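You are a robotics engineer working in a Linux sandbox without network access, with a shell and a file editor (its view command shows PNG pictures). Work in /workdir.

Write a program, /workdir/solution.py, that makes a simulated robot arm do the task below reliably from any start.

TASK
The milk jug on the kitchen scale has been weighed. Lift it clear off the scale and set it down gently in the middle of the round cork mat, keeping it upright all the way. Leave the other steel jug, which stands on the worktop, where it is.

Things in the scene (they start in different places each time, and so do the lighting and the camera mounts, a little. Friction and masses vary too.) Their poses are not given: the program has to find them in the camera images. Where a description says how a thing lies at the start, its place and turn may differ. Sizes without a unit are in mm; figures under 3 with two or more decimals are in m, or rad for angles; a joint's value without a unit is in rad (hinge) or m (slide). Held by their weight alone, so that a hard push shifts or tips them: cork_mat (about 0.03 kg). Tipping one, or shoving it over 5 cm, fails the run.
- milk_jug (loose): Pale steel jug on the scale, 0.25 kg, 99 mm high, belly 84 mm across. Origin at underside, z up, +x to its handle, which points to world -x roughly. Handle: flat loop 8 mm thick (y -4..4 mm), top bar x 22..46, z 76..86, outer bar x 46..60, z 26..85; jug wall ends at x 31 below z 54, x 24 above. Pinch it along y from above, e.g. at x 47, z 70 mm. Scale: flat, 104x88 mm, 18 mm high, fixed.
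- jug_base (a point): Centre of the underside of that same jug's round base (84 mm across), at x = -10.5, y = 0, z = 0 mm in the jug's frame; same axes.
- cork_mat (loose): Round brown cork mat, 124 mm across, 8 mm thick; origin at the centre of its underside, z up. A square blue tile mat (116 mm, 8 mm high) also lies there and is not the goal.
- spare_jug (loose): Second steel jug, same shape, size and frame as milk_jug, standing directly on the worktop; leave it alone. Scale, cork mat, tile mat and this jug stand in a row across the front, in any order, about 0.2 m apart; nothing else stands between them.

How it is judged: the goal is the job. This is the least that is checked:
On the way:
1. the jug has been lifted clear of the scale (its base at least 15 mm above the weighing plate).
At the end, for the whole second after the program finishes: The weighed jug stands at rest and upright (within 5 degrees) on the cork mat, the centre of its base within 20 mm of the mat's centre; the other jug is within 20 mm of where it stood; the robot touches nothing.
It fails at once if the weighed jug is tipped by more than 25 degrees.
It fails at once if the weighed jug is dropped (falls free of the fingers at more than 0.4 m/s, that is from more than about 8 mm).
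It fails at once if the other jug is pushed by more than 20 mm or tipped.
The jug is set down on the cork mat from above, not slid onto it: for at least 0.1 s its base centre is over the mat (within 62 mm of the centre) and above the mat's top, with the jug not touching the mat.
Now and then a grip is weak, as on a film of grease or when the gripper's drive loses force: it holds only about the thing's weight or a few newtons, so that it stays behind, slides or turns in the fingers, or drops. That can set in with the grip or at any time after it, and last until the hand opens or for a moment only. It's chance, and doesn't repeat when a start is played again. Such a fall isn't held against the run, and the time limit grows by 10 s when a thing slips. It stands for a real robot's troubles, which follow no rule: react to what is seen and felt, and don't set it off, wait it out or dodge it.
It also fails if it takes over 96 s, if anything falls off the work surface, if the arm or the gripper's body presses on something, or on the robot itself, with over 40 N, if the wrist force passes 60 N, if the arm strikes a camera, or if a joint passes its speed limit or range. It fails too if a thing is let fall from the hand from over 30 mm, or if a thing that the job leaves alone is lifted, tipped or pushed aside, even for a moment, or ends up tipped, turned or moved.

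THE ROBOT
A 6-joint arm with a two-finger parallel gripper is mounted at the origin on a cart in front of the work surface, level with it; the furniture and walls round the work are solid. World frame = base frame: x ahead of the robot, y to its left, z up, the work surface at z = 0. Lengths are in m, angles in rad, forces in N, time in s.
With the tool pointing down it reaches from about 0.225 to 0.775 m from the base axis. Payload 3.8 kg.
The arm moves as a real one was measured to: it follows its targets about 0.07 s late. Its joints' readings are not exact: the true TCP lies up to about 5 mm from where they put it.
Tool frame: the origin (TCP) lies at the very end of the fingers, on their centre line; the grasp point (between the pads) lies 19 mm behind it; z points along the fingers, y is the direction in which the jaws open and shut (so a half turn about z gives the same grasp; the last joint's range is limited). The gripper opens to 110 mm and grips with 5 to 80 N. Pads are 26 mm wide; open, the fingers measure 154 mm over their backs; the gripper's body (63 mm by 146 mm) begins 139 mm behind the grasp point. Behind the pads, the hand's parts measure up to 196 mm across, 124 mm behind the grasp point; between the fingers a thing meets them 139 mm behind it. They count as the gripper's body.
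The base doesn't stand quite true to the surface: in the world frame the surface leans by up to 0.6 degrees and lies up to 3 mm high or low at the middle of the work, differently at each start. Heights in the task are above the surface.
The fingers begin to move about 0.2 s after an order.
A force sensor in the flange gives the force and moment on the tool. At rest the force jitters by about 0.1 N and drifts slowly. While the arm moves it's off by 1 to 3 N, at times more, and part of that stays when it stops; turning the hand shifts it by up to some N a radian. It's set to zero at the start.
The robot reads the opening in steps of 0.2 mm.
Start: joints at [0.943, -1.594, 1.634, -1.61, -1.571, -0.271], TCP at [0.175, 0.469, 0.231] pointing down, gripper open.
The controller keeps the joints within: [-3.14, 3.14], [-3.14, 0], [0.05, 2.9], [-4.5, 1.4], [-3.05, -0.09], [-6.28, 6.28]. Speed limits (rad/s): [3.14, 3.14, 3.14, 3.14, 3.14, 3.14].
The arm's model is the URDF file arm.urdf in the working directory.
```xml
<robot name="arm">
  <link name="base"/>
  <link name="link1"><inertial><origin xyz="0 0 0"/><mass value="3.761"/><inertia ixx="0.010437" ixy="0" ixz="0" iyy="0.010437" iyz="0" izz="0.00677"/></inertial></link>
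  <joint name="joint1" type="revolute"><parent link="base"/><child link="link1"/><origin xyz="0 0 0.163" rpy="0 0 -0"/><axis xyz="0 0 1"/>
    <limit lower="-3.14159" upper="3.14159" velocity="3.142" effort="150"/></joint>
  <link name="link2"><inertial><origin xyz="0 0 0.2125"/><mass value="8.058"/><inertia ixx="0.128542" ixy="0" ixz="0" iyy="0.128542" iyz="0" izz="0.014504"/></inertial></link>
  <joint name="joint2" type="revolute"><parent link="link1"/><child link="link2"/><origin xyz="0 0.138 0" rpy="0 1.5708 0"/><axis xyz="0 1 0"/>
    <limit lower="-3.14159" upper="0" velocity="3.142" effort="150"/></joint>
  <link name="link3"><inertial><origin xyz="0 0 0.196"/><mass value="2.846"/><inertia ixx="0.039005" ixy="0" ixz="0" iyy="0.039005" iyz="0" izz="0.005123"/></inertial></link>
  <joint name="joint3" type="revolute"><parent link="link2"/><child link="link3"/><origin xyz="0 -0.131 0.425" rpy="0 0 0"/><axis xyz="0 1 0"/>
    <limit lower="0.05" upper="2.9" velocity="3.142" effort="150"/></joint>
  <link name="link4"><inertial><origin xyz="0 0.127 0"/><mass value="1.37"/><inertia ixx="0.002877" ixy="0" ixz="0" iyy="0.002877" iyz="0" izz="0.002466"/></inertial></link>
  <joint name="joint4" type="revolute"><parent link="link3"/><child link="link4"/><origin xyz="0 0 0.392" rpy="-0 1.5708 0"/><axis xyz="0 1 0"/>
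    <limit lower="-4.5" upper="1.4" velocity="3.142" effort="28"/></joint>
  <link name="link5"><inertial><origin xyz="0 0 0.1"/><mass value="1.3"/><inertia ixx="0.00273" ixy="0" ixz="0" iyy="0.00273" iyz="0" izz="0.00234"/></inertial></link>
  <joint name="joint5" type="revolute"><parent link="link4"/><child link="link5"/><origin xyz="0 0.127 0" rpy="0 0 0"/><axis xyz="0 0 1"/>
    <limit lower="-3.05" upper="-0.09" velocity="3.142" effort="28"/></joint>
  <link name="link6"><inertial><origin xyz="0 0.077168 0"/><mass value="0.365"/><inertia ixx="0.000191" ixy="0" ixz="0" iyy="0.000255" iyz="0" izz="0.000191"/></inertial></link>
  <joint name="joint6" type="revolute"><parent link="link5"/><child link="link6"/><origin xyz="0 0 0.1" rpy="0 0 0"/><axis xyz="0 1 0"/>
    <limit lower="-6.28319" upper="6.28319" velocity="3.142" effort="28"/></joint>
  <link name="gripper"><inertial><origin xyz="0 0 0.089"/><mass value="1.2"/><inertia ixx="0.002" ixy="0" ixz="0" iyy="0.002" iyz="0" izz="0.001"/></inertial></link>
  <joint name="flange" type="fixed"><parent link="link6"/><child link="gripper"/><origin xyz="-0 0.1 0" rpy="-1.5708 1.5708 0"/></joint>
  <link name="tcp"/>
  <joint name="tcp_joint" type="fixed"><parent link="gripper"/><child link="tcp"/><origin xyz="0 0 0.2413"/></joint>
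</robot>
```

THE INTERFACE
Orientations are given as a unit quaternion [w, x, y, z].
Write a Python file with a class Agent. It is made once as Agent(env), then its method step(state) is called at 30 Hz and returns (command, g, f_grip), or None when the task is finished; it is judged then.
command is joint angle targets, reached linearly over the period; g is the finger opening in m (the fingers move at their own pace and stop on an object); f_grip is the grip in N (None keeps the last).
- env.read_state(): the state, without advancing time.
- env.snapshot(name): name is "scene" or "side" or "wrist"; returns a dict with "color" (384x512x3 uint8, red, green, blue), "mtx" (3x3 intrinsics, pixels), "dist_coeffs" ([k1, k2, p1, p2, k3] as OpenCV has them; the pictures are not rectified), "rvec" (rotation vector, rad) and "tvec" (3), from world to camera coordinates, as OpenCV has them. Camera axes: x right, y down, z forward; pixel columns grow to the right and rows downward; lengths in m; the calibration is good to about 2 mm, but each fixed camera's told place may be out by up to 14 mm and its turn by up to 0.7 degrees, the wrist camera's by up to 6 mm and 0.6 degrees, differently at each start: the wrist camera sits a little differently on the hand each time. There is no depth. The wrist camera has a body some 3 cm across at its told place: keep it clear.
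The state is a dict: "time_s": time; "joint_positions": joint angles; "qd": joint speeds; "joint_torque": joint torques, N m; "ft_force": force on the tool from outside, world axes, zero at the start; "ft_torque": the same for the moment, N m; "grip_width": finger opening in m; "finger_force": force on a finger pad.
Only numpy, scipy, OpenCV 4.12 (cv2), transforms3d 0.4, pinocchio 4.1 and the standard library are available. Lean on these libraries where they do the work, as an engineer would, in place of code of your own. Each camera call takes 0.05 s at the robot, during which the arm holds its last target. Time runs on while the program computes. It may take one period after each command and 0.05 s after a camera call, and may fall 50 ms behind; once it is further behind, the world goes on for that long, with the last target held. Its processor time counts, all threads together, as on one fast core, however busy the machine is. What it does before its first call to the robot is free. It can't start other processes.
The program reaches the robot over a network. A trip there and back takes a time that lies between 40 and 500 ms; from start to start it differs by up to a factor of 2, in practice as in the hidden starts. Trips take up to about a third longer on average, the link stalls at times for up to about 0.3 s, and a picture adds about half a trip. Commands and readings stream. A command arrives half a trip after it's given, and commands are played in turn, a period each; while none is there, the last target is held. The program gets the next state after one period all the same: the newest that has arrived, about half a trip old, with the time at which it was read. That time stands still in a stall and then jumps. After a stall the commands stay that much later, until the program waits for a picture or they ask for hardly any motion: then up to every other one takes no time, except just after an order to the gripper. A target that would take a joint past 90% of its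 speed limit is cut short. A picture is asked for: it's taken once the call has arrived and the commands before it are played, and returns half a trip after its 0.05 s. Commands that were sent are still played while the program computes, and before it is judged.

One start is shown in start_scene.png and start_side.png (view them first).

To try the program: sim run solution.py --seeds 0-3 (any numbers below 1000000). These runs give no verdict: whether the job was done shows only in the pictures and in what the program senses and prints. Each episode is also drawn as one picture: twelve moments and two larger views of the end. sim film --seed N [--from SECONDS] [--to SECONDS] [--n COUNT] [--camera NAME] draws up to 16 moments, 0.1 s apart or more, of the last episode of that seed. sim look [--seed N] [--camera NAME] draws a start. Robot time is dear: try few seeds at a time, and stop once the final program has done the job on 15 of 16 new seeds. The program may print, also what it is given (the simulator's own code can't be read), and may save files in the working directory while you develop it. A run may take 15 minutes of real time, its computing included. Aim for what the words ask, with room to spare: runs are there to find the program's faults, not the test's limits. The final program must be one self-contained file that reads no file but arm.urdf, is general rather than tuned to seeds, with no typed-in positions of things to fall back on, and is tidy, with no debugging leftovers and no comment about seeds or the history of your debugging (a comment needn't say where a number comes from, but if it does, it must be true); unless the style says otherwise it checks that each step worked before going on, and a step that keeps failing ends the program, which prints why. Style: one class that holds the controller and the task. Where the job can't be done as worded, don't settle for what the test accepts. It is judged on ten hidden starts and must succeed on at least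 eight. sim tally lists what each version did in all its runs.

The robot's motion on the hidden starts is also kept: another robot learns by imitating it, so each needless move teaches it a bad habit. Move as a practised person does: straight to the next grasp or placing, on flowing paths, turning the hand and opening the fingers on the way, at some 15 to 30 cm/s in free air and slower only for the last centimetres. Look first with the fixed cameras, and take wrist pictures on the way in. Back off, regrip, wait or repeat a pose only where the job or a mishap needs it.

View /workdir/start_scene.png

View /workdir/start_side.png

```bash
cd /workdir; ls -la; sim --help; sim run --help; sim look --help; sim film --help; nproc; python -V; cat arm.urdf | head -5
```

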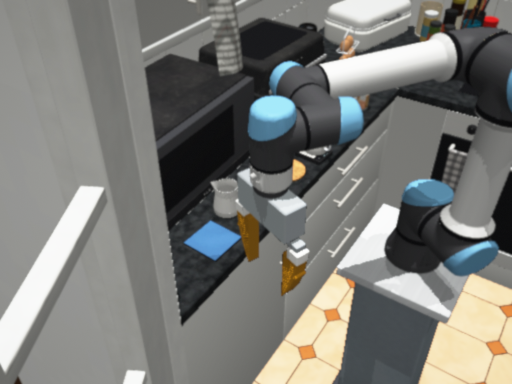

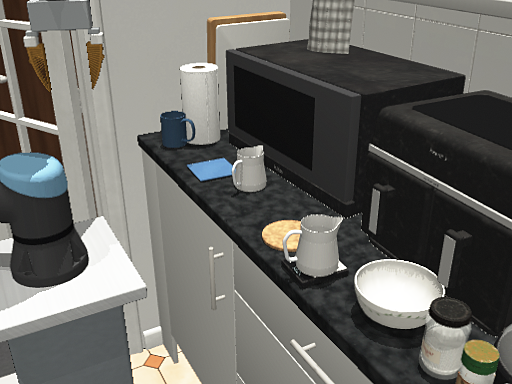

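```text
total 508
drwxr-xr-x  3 agent agent   4096 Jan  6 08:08 .
drwxr-xr-x 23 root  root    4096 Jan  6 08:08 ..
-rw-r--r--  1 agent agent   2853 Jan  1  1970 arm.urdf
drwxr-xr-x  2 agent agent   4096 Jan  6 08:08 pics
-rw-r--r--  1 agent agent 222900 Jan  1  1970 start_scene.png
-rw-r--r--  1 agent agent 275619 Jan  1  1970 start_side.png
usage: sim [-h] {run,look,film,tally} ...

positional arguments:
  {run,look,film,tally}

options:
  -h, --help            show this help message and exit
usage: sim run [-h] [--seeds SEEDS] [--film] program

positional arguments:
  program

options:
  -h, --help     show this help message and exit
  --seeds SEEDS
  --film
usage: sim look [-h] [--seed SEED] [--camera CAMERA]

options:
  -h, --help       show this help message and exit
  --seed SEED
  --camera CAMERA
usage: sim film [-h] [--seed SEED] [--from START] [--to STOP] [--n N]
                [--camera CAMERA]

options:
  -h, --help       show this help message and exit
  --seed SEED
  --from START
  --to STOP
  --n N
  --camera CAMERA
4
Python 3.13.15
<robot name="arm">
  <link name="base"/>
  <link name="link1"><inertial><origin xyz="0 0 0"/><mass value="3.761"/><inertia ixx="0.010437" ixy="0" ixz="0" iyy="0.010437" iyz="0" izz="0.00677"/></inertial></link>
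  <joint name="joint1" type="revolute"><parent link="base"/><child link="link1"/><origin xyz="0 0 0.163" rpy="0 0 -0"/><axis xyz="0 0 1"/>
    <limit lower="-3.14159" upper="3.14159" velocity="3.142" effort="150"/></joint>
```

```bash
cd /workdir; for s in 1 2 3 4 5 6; do for c in scene side; do sim look --seed $s --camera $c; done; done; sim look --seed 1 --camera wrist; ls pics; sim tally
```

```text
picture: /workdir/pics/look_1.png
picture: /workdir/pics/look_2.png
picture: /workdir/pics/look_3.png
picture: /workdir/pics/look_4.png
picture: /workdir/pics/look_5.png
picture: /workdir/pics/look_6.png
picture: /workdir/pics/look_7.png
picture: /workdir/pics/look_8.png
picture: /workdir/pics/look_9.png
picture: /workdir/pics/look_10.png
picture: /workdir/pics/look_11.png
picture: /workdir/pics/look_12.png
picture: /workdir/pics/look_13.png
look_1.png
look_10.png
look_11.png
look_12.png
look_13.png
look_2.png
look_3.png
look_4.png
look_5.png
look_6.png
look_7.png
look_8.png
look_9.png
no runs yet
```

```bash
cd /workdir; python -c "
import cv2,numpy as np
I=[cv2.imread(f'pics/look_{i}.png') for i in range(1,14)]
print([i.shape for i in I])
cv2.imwrite('m1.png',np.vstack([np.hstack(I[0:6:2]),np.hstack(I[6:12:2])]))
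cv2.imwrite('m2.png',np.vstack([np.hstack(I[1:6:2]),np.hstack(I[7:12:2])]))
"
```

View /workdir/m1.png

View /workdir/m2.png

View /workdir/pics/look_13.png

```text
[(384, 512, 3), (384, 512, 3), (384, 512, 3), (384, 512, 3), (384, 512, 3), (384, 512, 3), (384, 512, 3), (384, 512, 3), (384, 512, 3), (384, 512, 3), (384, 512, 3), (384, 512, 3), (384, 512, 3)]
```

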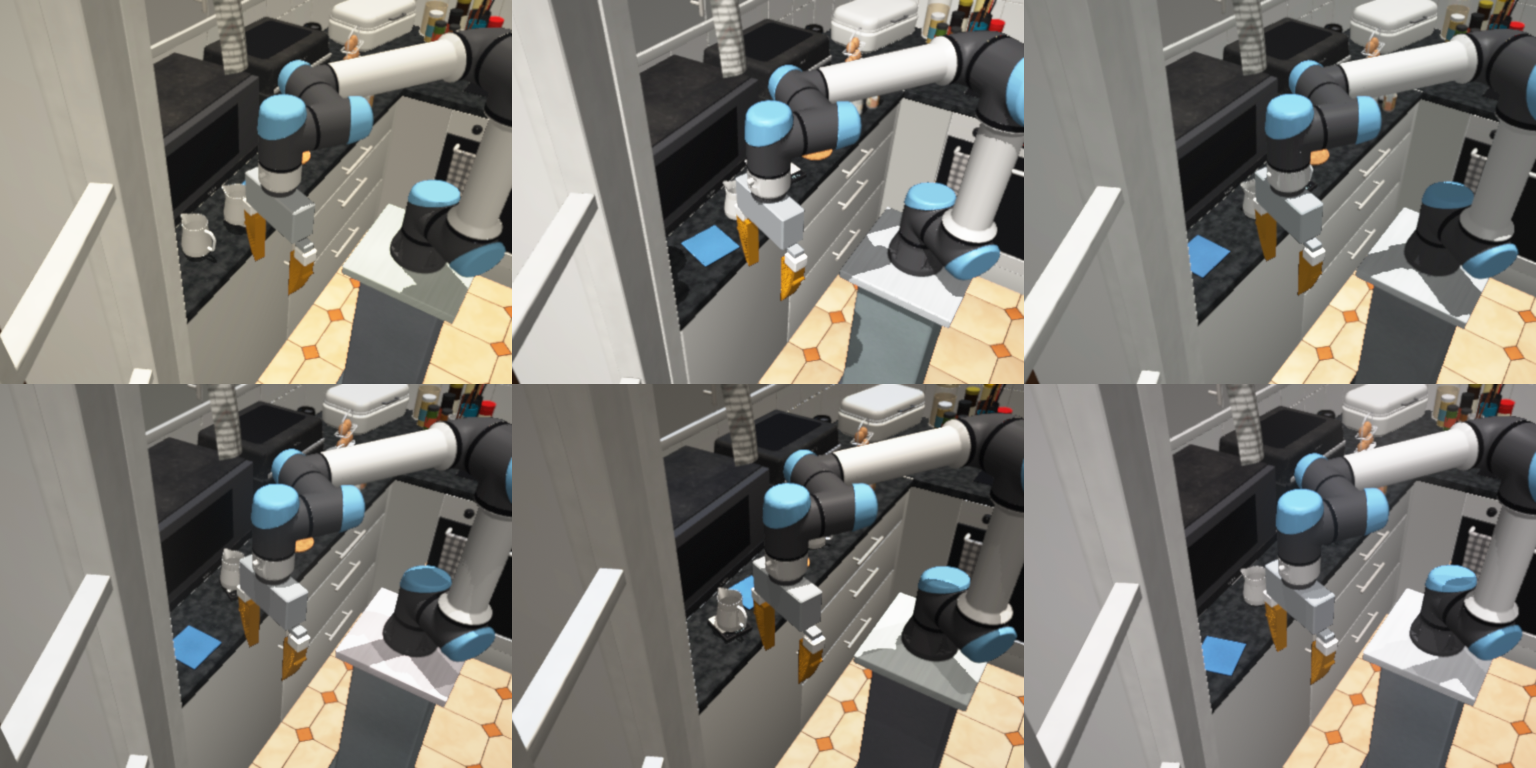

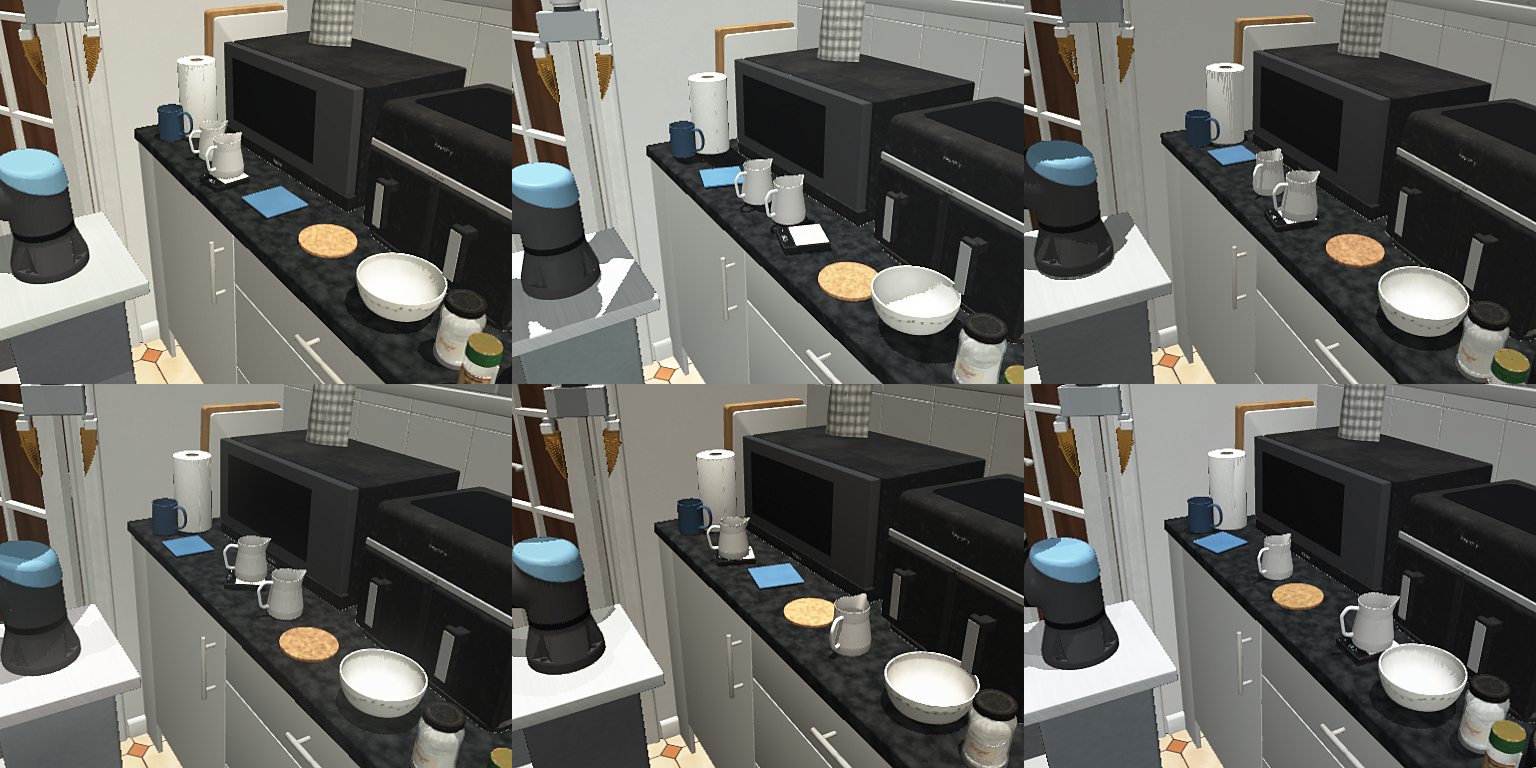

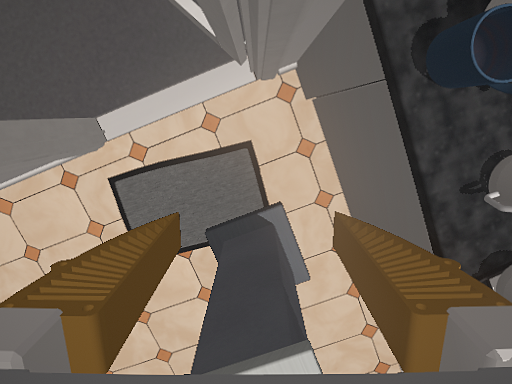

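```bash
cd /workdir; python -c "
import cv2,numpy as np
I=[cv2.resize(cv2.imread(f'pics/look_{i}.png')[100:310,150:400],None,fx=2.5,fy=2.5,interpolation=cv2.INTER_CUBIC) for i in range(2,14,2)]
cv2.imwrite('m2.png',np.vstack([np.hstack(I[0:3]),np.hstack(I[3:])]))
"
```

View /workdir/m2.png

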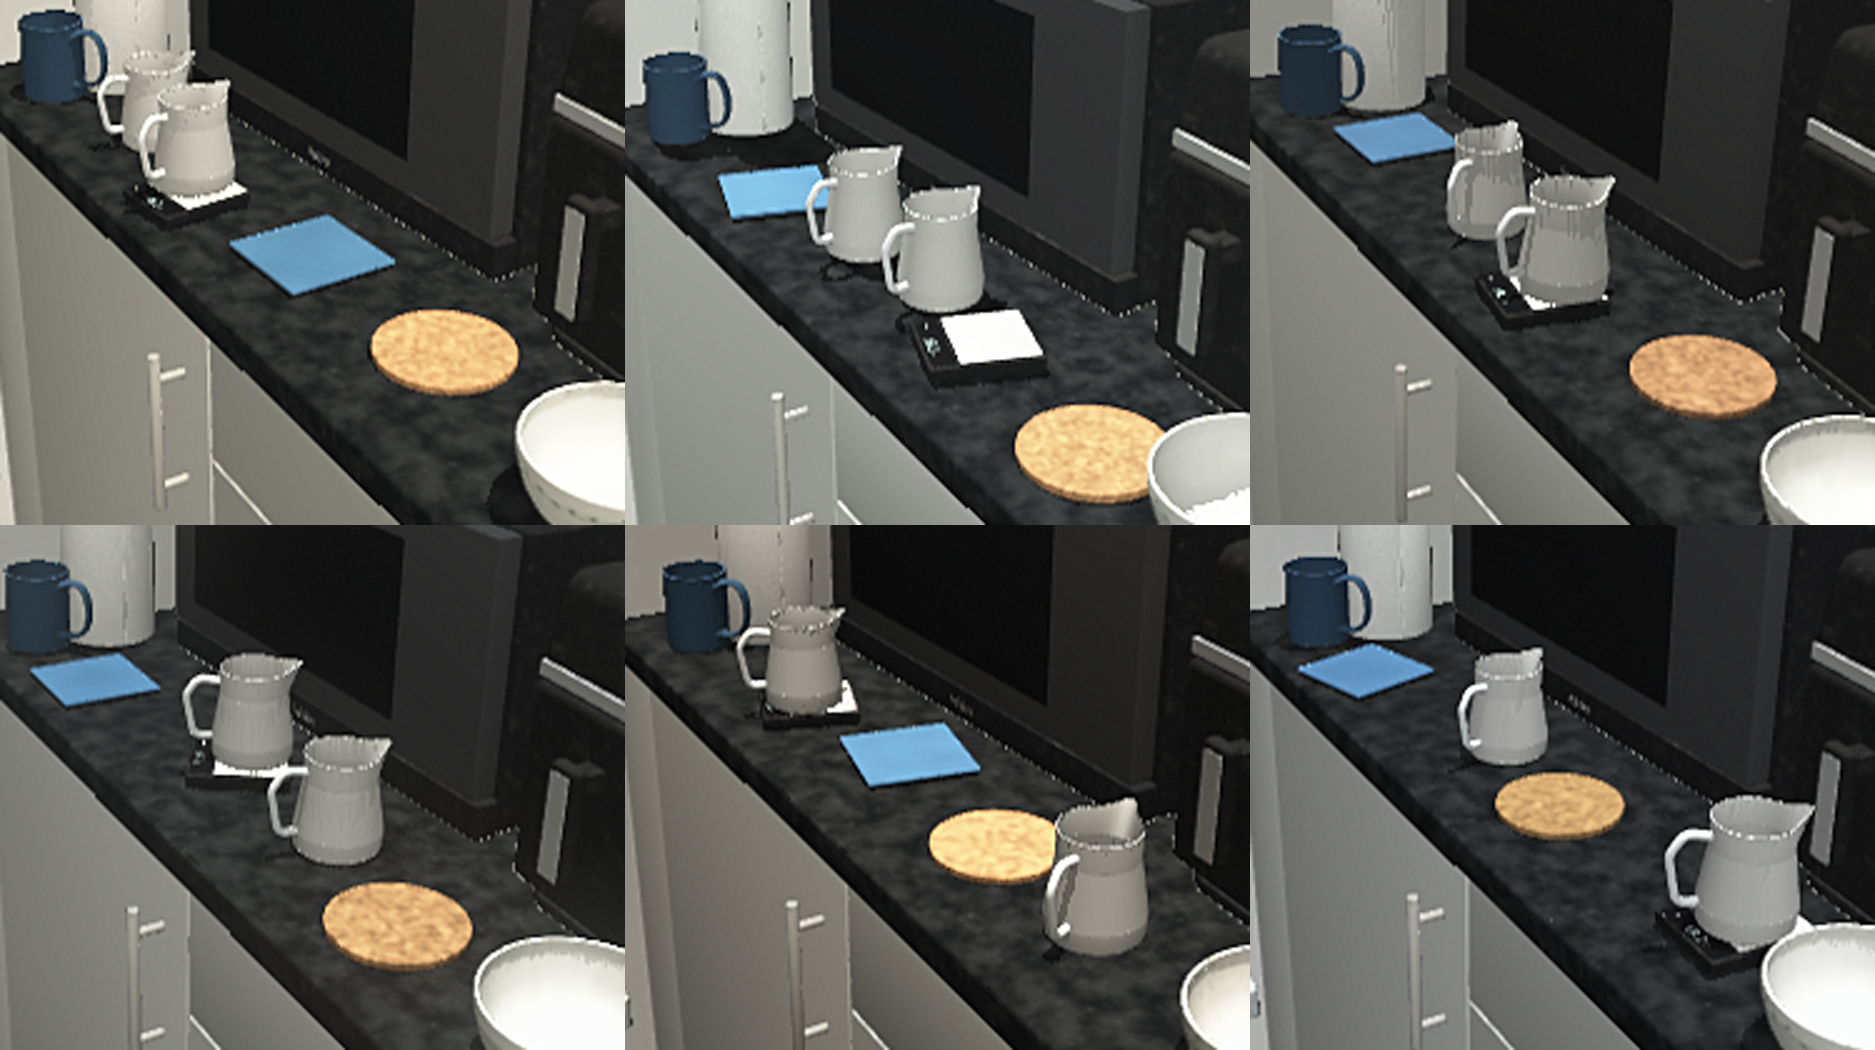

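```bash
cd /workdir; mkdir -p data; cat > probe.py <<'E'
import numpy as np, pickle, os, time
class Agent:
    def __init__(s, env): s.env=env
    def step(s, st):
        d={'state':st}
        for c in ('side','scene','wrist'):
            d[c]=s.env.snapshot(c); print(c, s.env.read_state()['time_s'])
        n=len([f for f in os.listdir('data') if f.startswith('p')])
        pickle.dump(d,open(f'data/p{n}.pkl','wb'))
        if n==0:
            print(st)
            for c in ('side','scene','wrist'): print({k:v for k,v in d[c].items() if k!='color'})
        return None
E
time sim run probe.py --seeds 0-3; ls data
for s in $(seq 7 30); do sim look --seed $s --camera side; done | tail -1
```

```text
seed 0: ran (3.66 s)
  peaks (forces smoothed over 0.04 s; joint_speed as a share of its limit): {'wrist_N': 0.04, 'joint_speed': 0.0}
  printed:
    side 0.5167
    scene 1.3
    wrist 2.1417
seed 1: ran (3.9 s)
  peaks (forces smoothed over 0.04 s; joint_speed as a share of its limit): {'wrist_N': 0.02, 'joint_speed': 0.0}
  printed:
    side 0.5833
    scene 1.2917
    wrist 2.325
seed 2: ran (3.81 s)
  peaks (forces smoothed over 0.04 s; joint_speed as a share of its limit): {'wrist_N': 0.03, 'joint_speed': 0.0}
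  printed:
    side 0.5333
    scene 1.4167
    wrist 2.2333
seed 3: ran (2.88 s)
  peaks (forces smoothed over 0.04 s; joint_speed as a share of its limit): {'wrist_N': 0.04, 'joint_speed': 0.0}
  printed:
    side 0.375
    scene 0.85
    wrist 1.4333
    {'time_s': 0.0, 'joint_positions': array([ 0.942696, -1.594296,  1.6338  , -1.610304, -1.5708  , -0.271296]), 'qd': array([-0.00078805,  0.00072919,  0.00010585,  0.00063441, -0.00027009,
           -0.00084716]), 'joint_torque': array([ 2.78375034e-01, -2.39016938e+01, -2.45144395e+01, -2.76838263e+00,
            1.87234806e-02, -1.79577291e-03]), 'ft_force': array([0., 0., 0.]), 'ft_torque': array([-0.00442522,  0.00069311,  0.00337345]), 'finger_force': 0.0, 'grip_width': 0.110532}
    {'mtx': array([[548.37410338,   0.        , 247.56621555],
           [  0.        , 548.37410338, 188.05345129],
           [  0.        ,   0.        ,   1.        ]]), 'dist_coeffs': array([-0.02912663,  0.        ,  0.        ,  0.        ,  0.        ]), 'rvec': array([ 1.97519217, -0.477974  ,  0.35693336]), 'tvec': array([-0.4029165 ,  0.12881563,  1.0921706 ])}
    {'mtx': array([[521.75998529,   0.        , 253.47592045],
           [  0.        , 521.75998529, 190.32534936],
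           [  0.        ,   0.        ,   1.        ]]), 'dist_coeffs': array([0.06364835, 0.        , 0.        , 0.        , 0.        ]), 'rvec': array([ 0.78312922, -2.49636647,  1.22135229]), 'tvec': array([0.42986423, 0.1812932 , 1.43891029])}
    {'mtx': array([[323.64303516,   0.        , 259.18229086],
           [  0.        , 323.64303516, 191.63434403],
           [  0.        ,   0.        ,   1.        ]]), 'dist_coeffs': array([-0.03113721,  0.        ,  0.        ,  0.        ,  0.        ]), 'rvec': array([-2.86307705,  0.51642475,  0.05932783]), 'tvec': array([0.00074557, 0.45737476, 0.5728914 ])}
4 run
p0.pkl
p1.pkl
p2.pkl
p3.pkl
picture: /workdir/pics/look_37.png

real	0m32.527s
user	0m0.058s
sys	0m0.023s
```

```bash
cd /workdir; python -c "
import cv2,numpy as np
I=[cv2.resize(cv2.imread(f'pics/look_{i}.png')[100:310,150:400],None,fx=1.3,fy=1.3,interpolation=cv2.INTER_CUBIC) for i in range(14,38)]
for k,i in enumerate(I): cv2.putText(i,str(k+7),(5,260),0,0.8,(0,255,0),2)
cv2.imwrite('m2.png',np.vstack([np.hstack(I[k:k+6]) for k in range(0,24,6)]))
"
cat > common.py <<'E'
import pickle,numpy as np,cv2,pinocchio as pin
np.set_printoptions(precision=4,suppress=True,linewidth=150)
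M=pin.buildModelFromUrdf('arm.urdf');D=M.createData();F=M.getFrameId('tcp')
def fk(q):
    pin.framesForwardKinematics(M,D,np.array(q));return D.oMf[F].homogeneous.copy()
def T(s):
    R=cv2.Rodrigues(np.array(s['rvec']))[0];X=np.eye(4);X[:3,:3]=R.T;X[:3,3]=-R.T@s['tvec'];return X
def back(s,uv,z):
    n=cv2.undistortPoints(np.array(uv,float).reshape(-1,1,2),s['mtx'],s['dist_coeffs']).reshape(-1,2)
    X=T(s);d=np.c_[n,np.ones(len(n))]@X[:3,:3].T
    return X[:3,3]+d*((z-X[2,3])/d[:,2])[:,None]
def ortho(s,z,x0=.25,x1=.8,y0=-.6,y1=.7,r=.001):
    X,Y=np.meshgrid(np.arange(x1,x0,-r),np.arange(y1,y0,-r),indexing='ij')
    P=np.stack([X,Y,X*0+z],-1).reshape(-1,3)
    uv=cv2.projectPoints(P,s['rvec'],s['tvec'],s['mtx'],s['dist_coeffs'])[0].reshape(*X.shape,2).astype('f4')
    return cv2.remap(s['color'][...,::-1].copy(),uv[...,0],uv[...,1],cv2.INTER_LINEAR)
E
python -c "
from common import *
O=[]
for i in range(4):
    d=pickle.load(open(f'data/p{i}.pkl','rb'))
    print(T(d['side'])[:3,3],T(d['scene'])[:3,3]);print(np.linalg.inv(fk(d['state']['joint_positions']))@T(d['wrist']))
    o=ortho(d['side'],0.0)
    for x in range(0,550,100): cv2.line(o,(0,x),(1300,x),(0,255,0))
    for x in range(0,1300,100): cv2.line(o,(x,0),(x,550),(0,255,0))
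    O.append(o[100:])
print(fk(d['state']['joint_positions']))
cv2.imwrite('m1.png',np.vstack(O))
"
```

View /workdir/m2.png

View /workdir/m1.png

```text
[-0.1136 -0.9991  0.6006] [-0.2196  1.0903  1.0253]
[[-0.      0.9725  0.2331 -0.0783]
 [-1.      0.0002 -0.0011  0.0013]
 [-0.0012 -0.2331  0.9725 -0.2194]
 [ 0.      0.      0.      1.    ]]
[-0.083  -1.0027  0.6048] [-0.2233  1.0726  1.032 ]
[[-0.      0.9725  0.2331 -0.0783]
 [-1.      0.0002 -0.0011  0.0013]
 [-0.0012 -0.2331  0.9725 -0.2194]
 [ 0.      0.      0.      1.    ]]
[-0.0841 -0.998   0.6223] [-0.1862  1.0949  1.0259]
[[-0.      0.9725  0.2331 -0.0783]
 [-1.      0.0002 -0.0011  0.0013]
 [-0.0012 -0.2331  0.9725 -0.2194]
 [ 0.      0.      0.      1.    ]]
[-0.1069 -1.0058  0.59  ] [-0.2141  1.0679  1.0345]
[[-0.      0.9725  0.2331 -0.0783]
 [-1.      0.0002 -0.0011  0.0013]
 [-0.0012 -0.2331  0.9725 -0.2194]
 [ 0.      0.      0.      1.    ]]
[[-0.3493 -0.937  -0.      0.1746]
 [-0.937   0.3493 -0.      0.4685]
 [ 0.      0.     -1.      0.2311]
 [ 0.      0.      0.      1.    ]]
```

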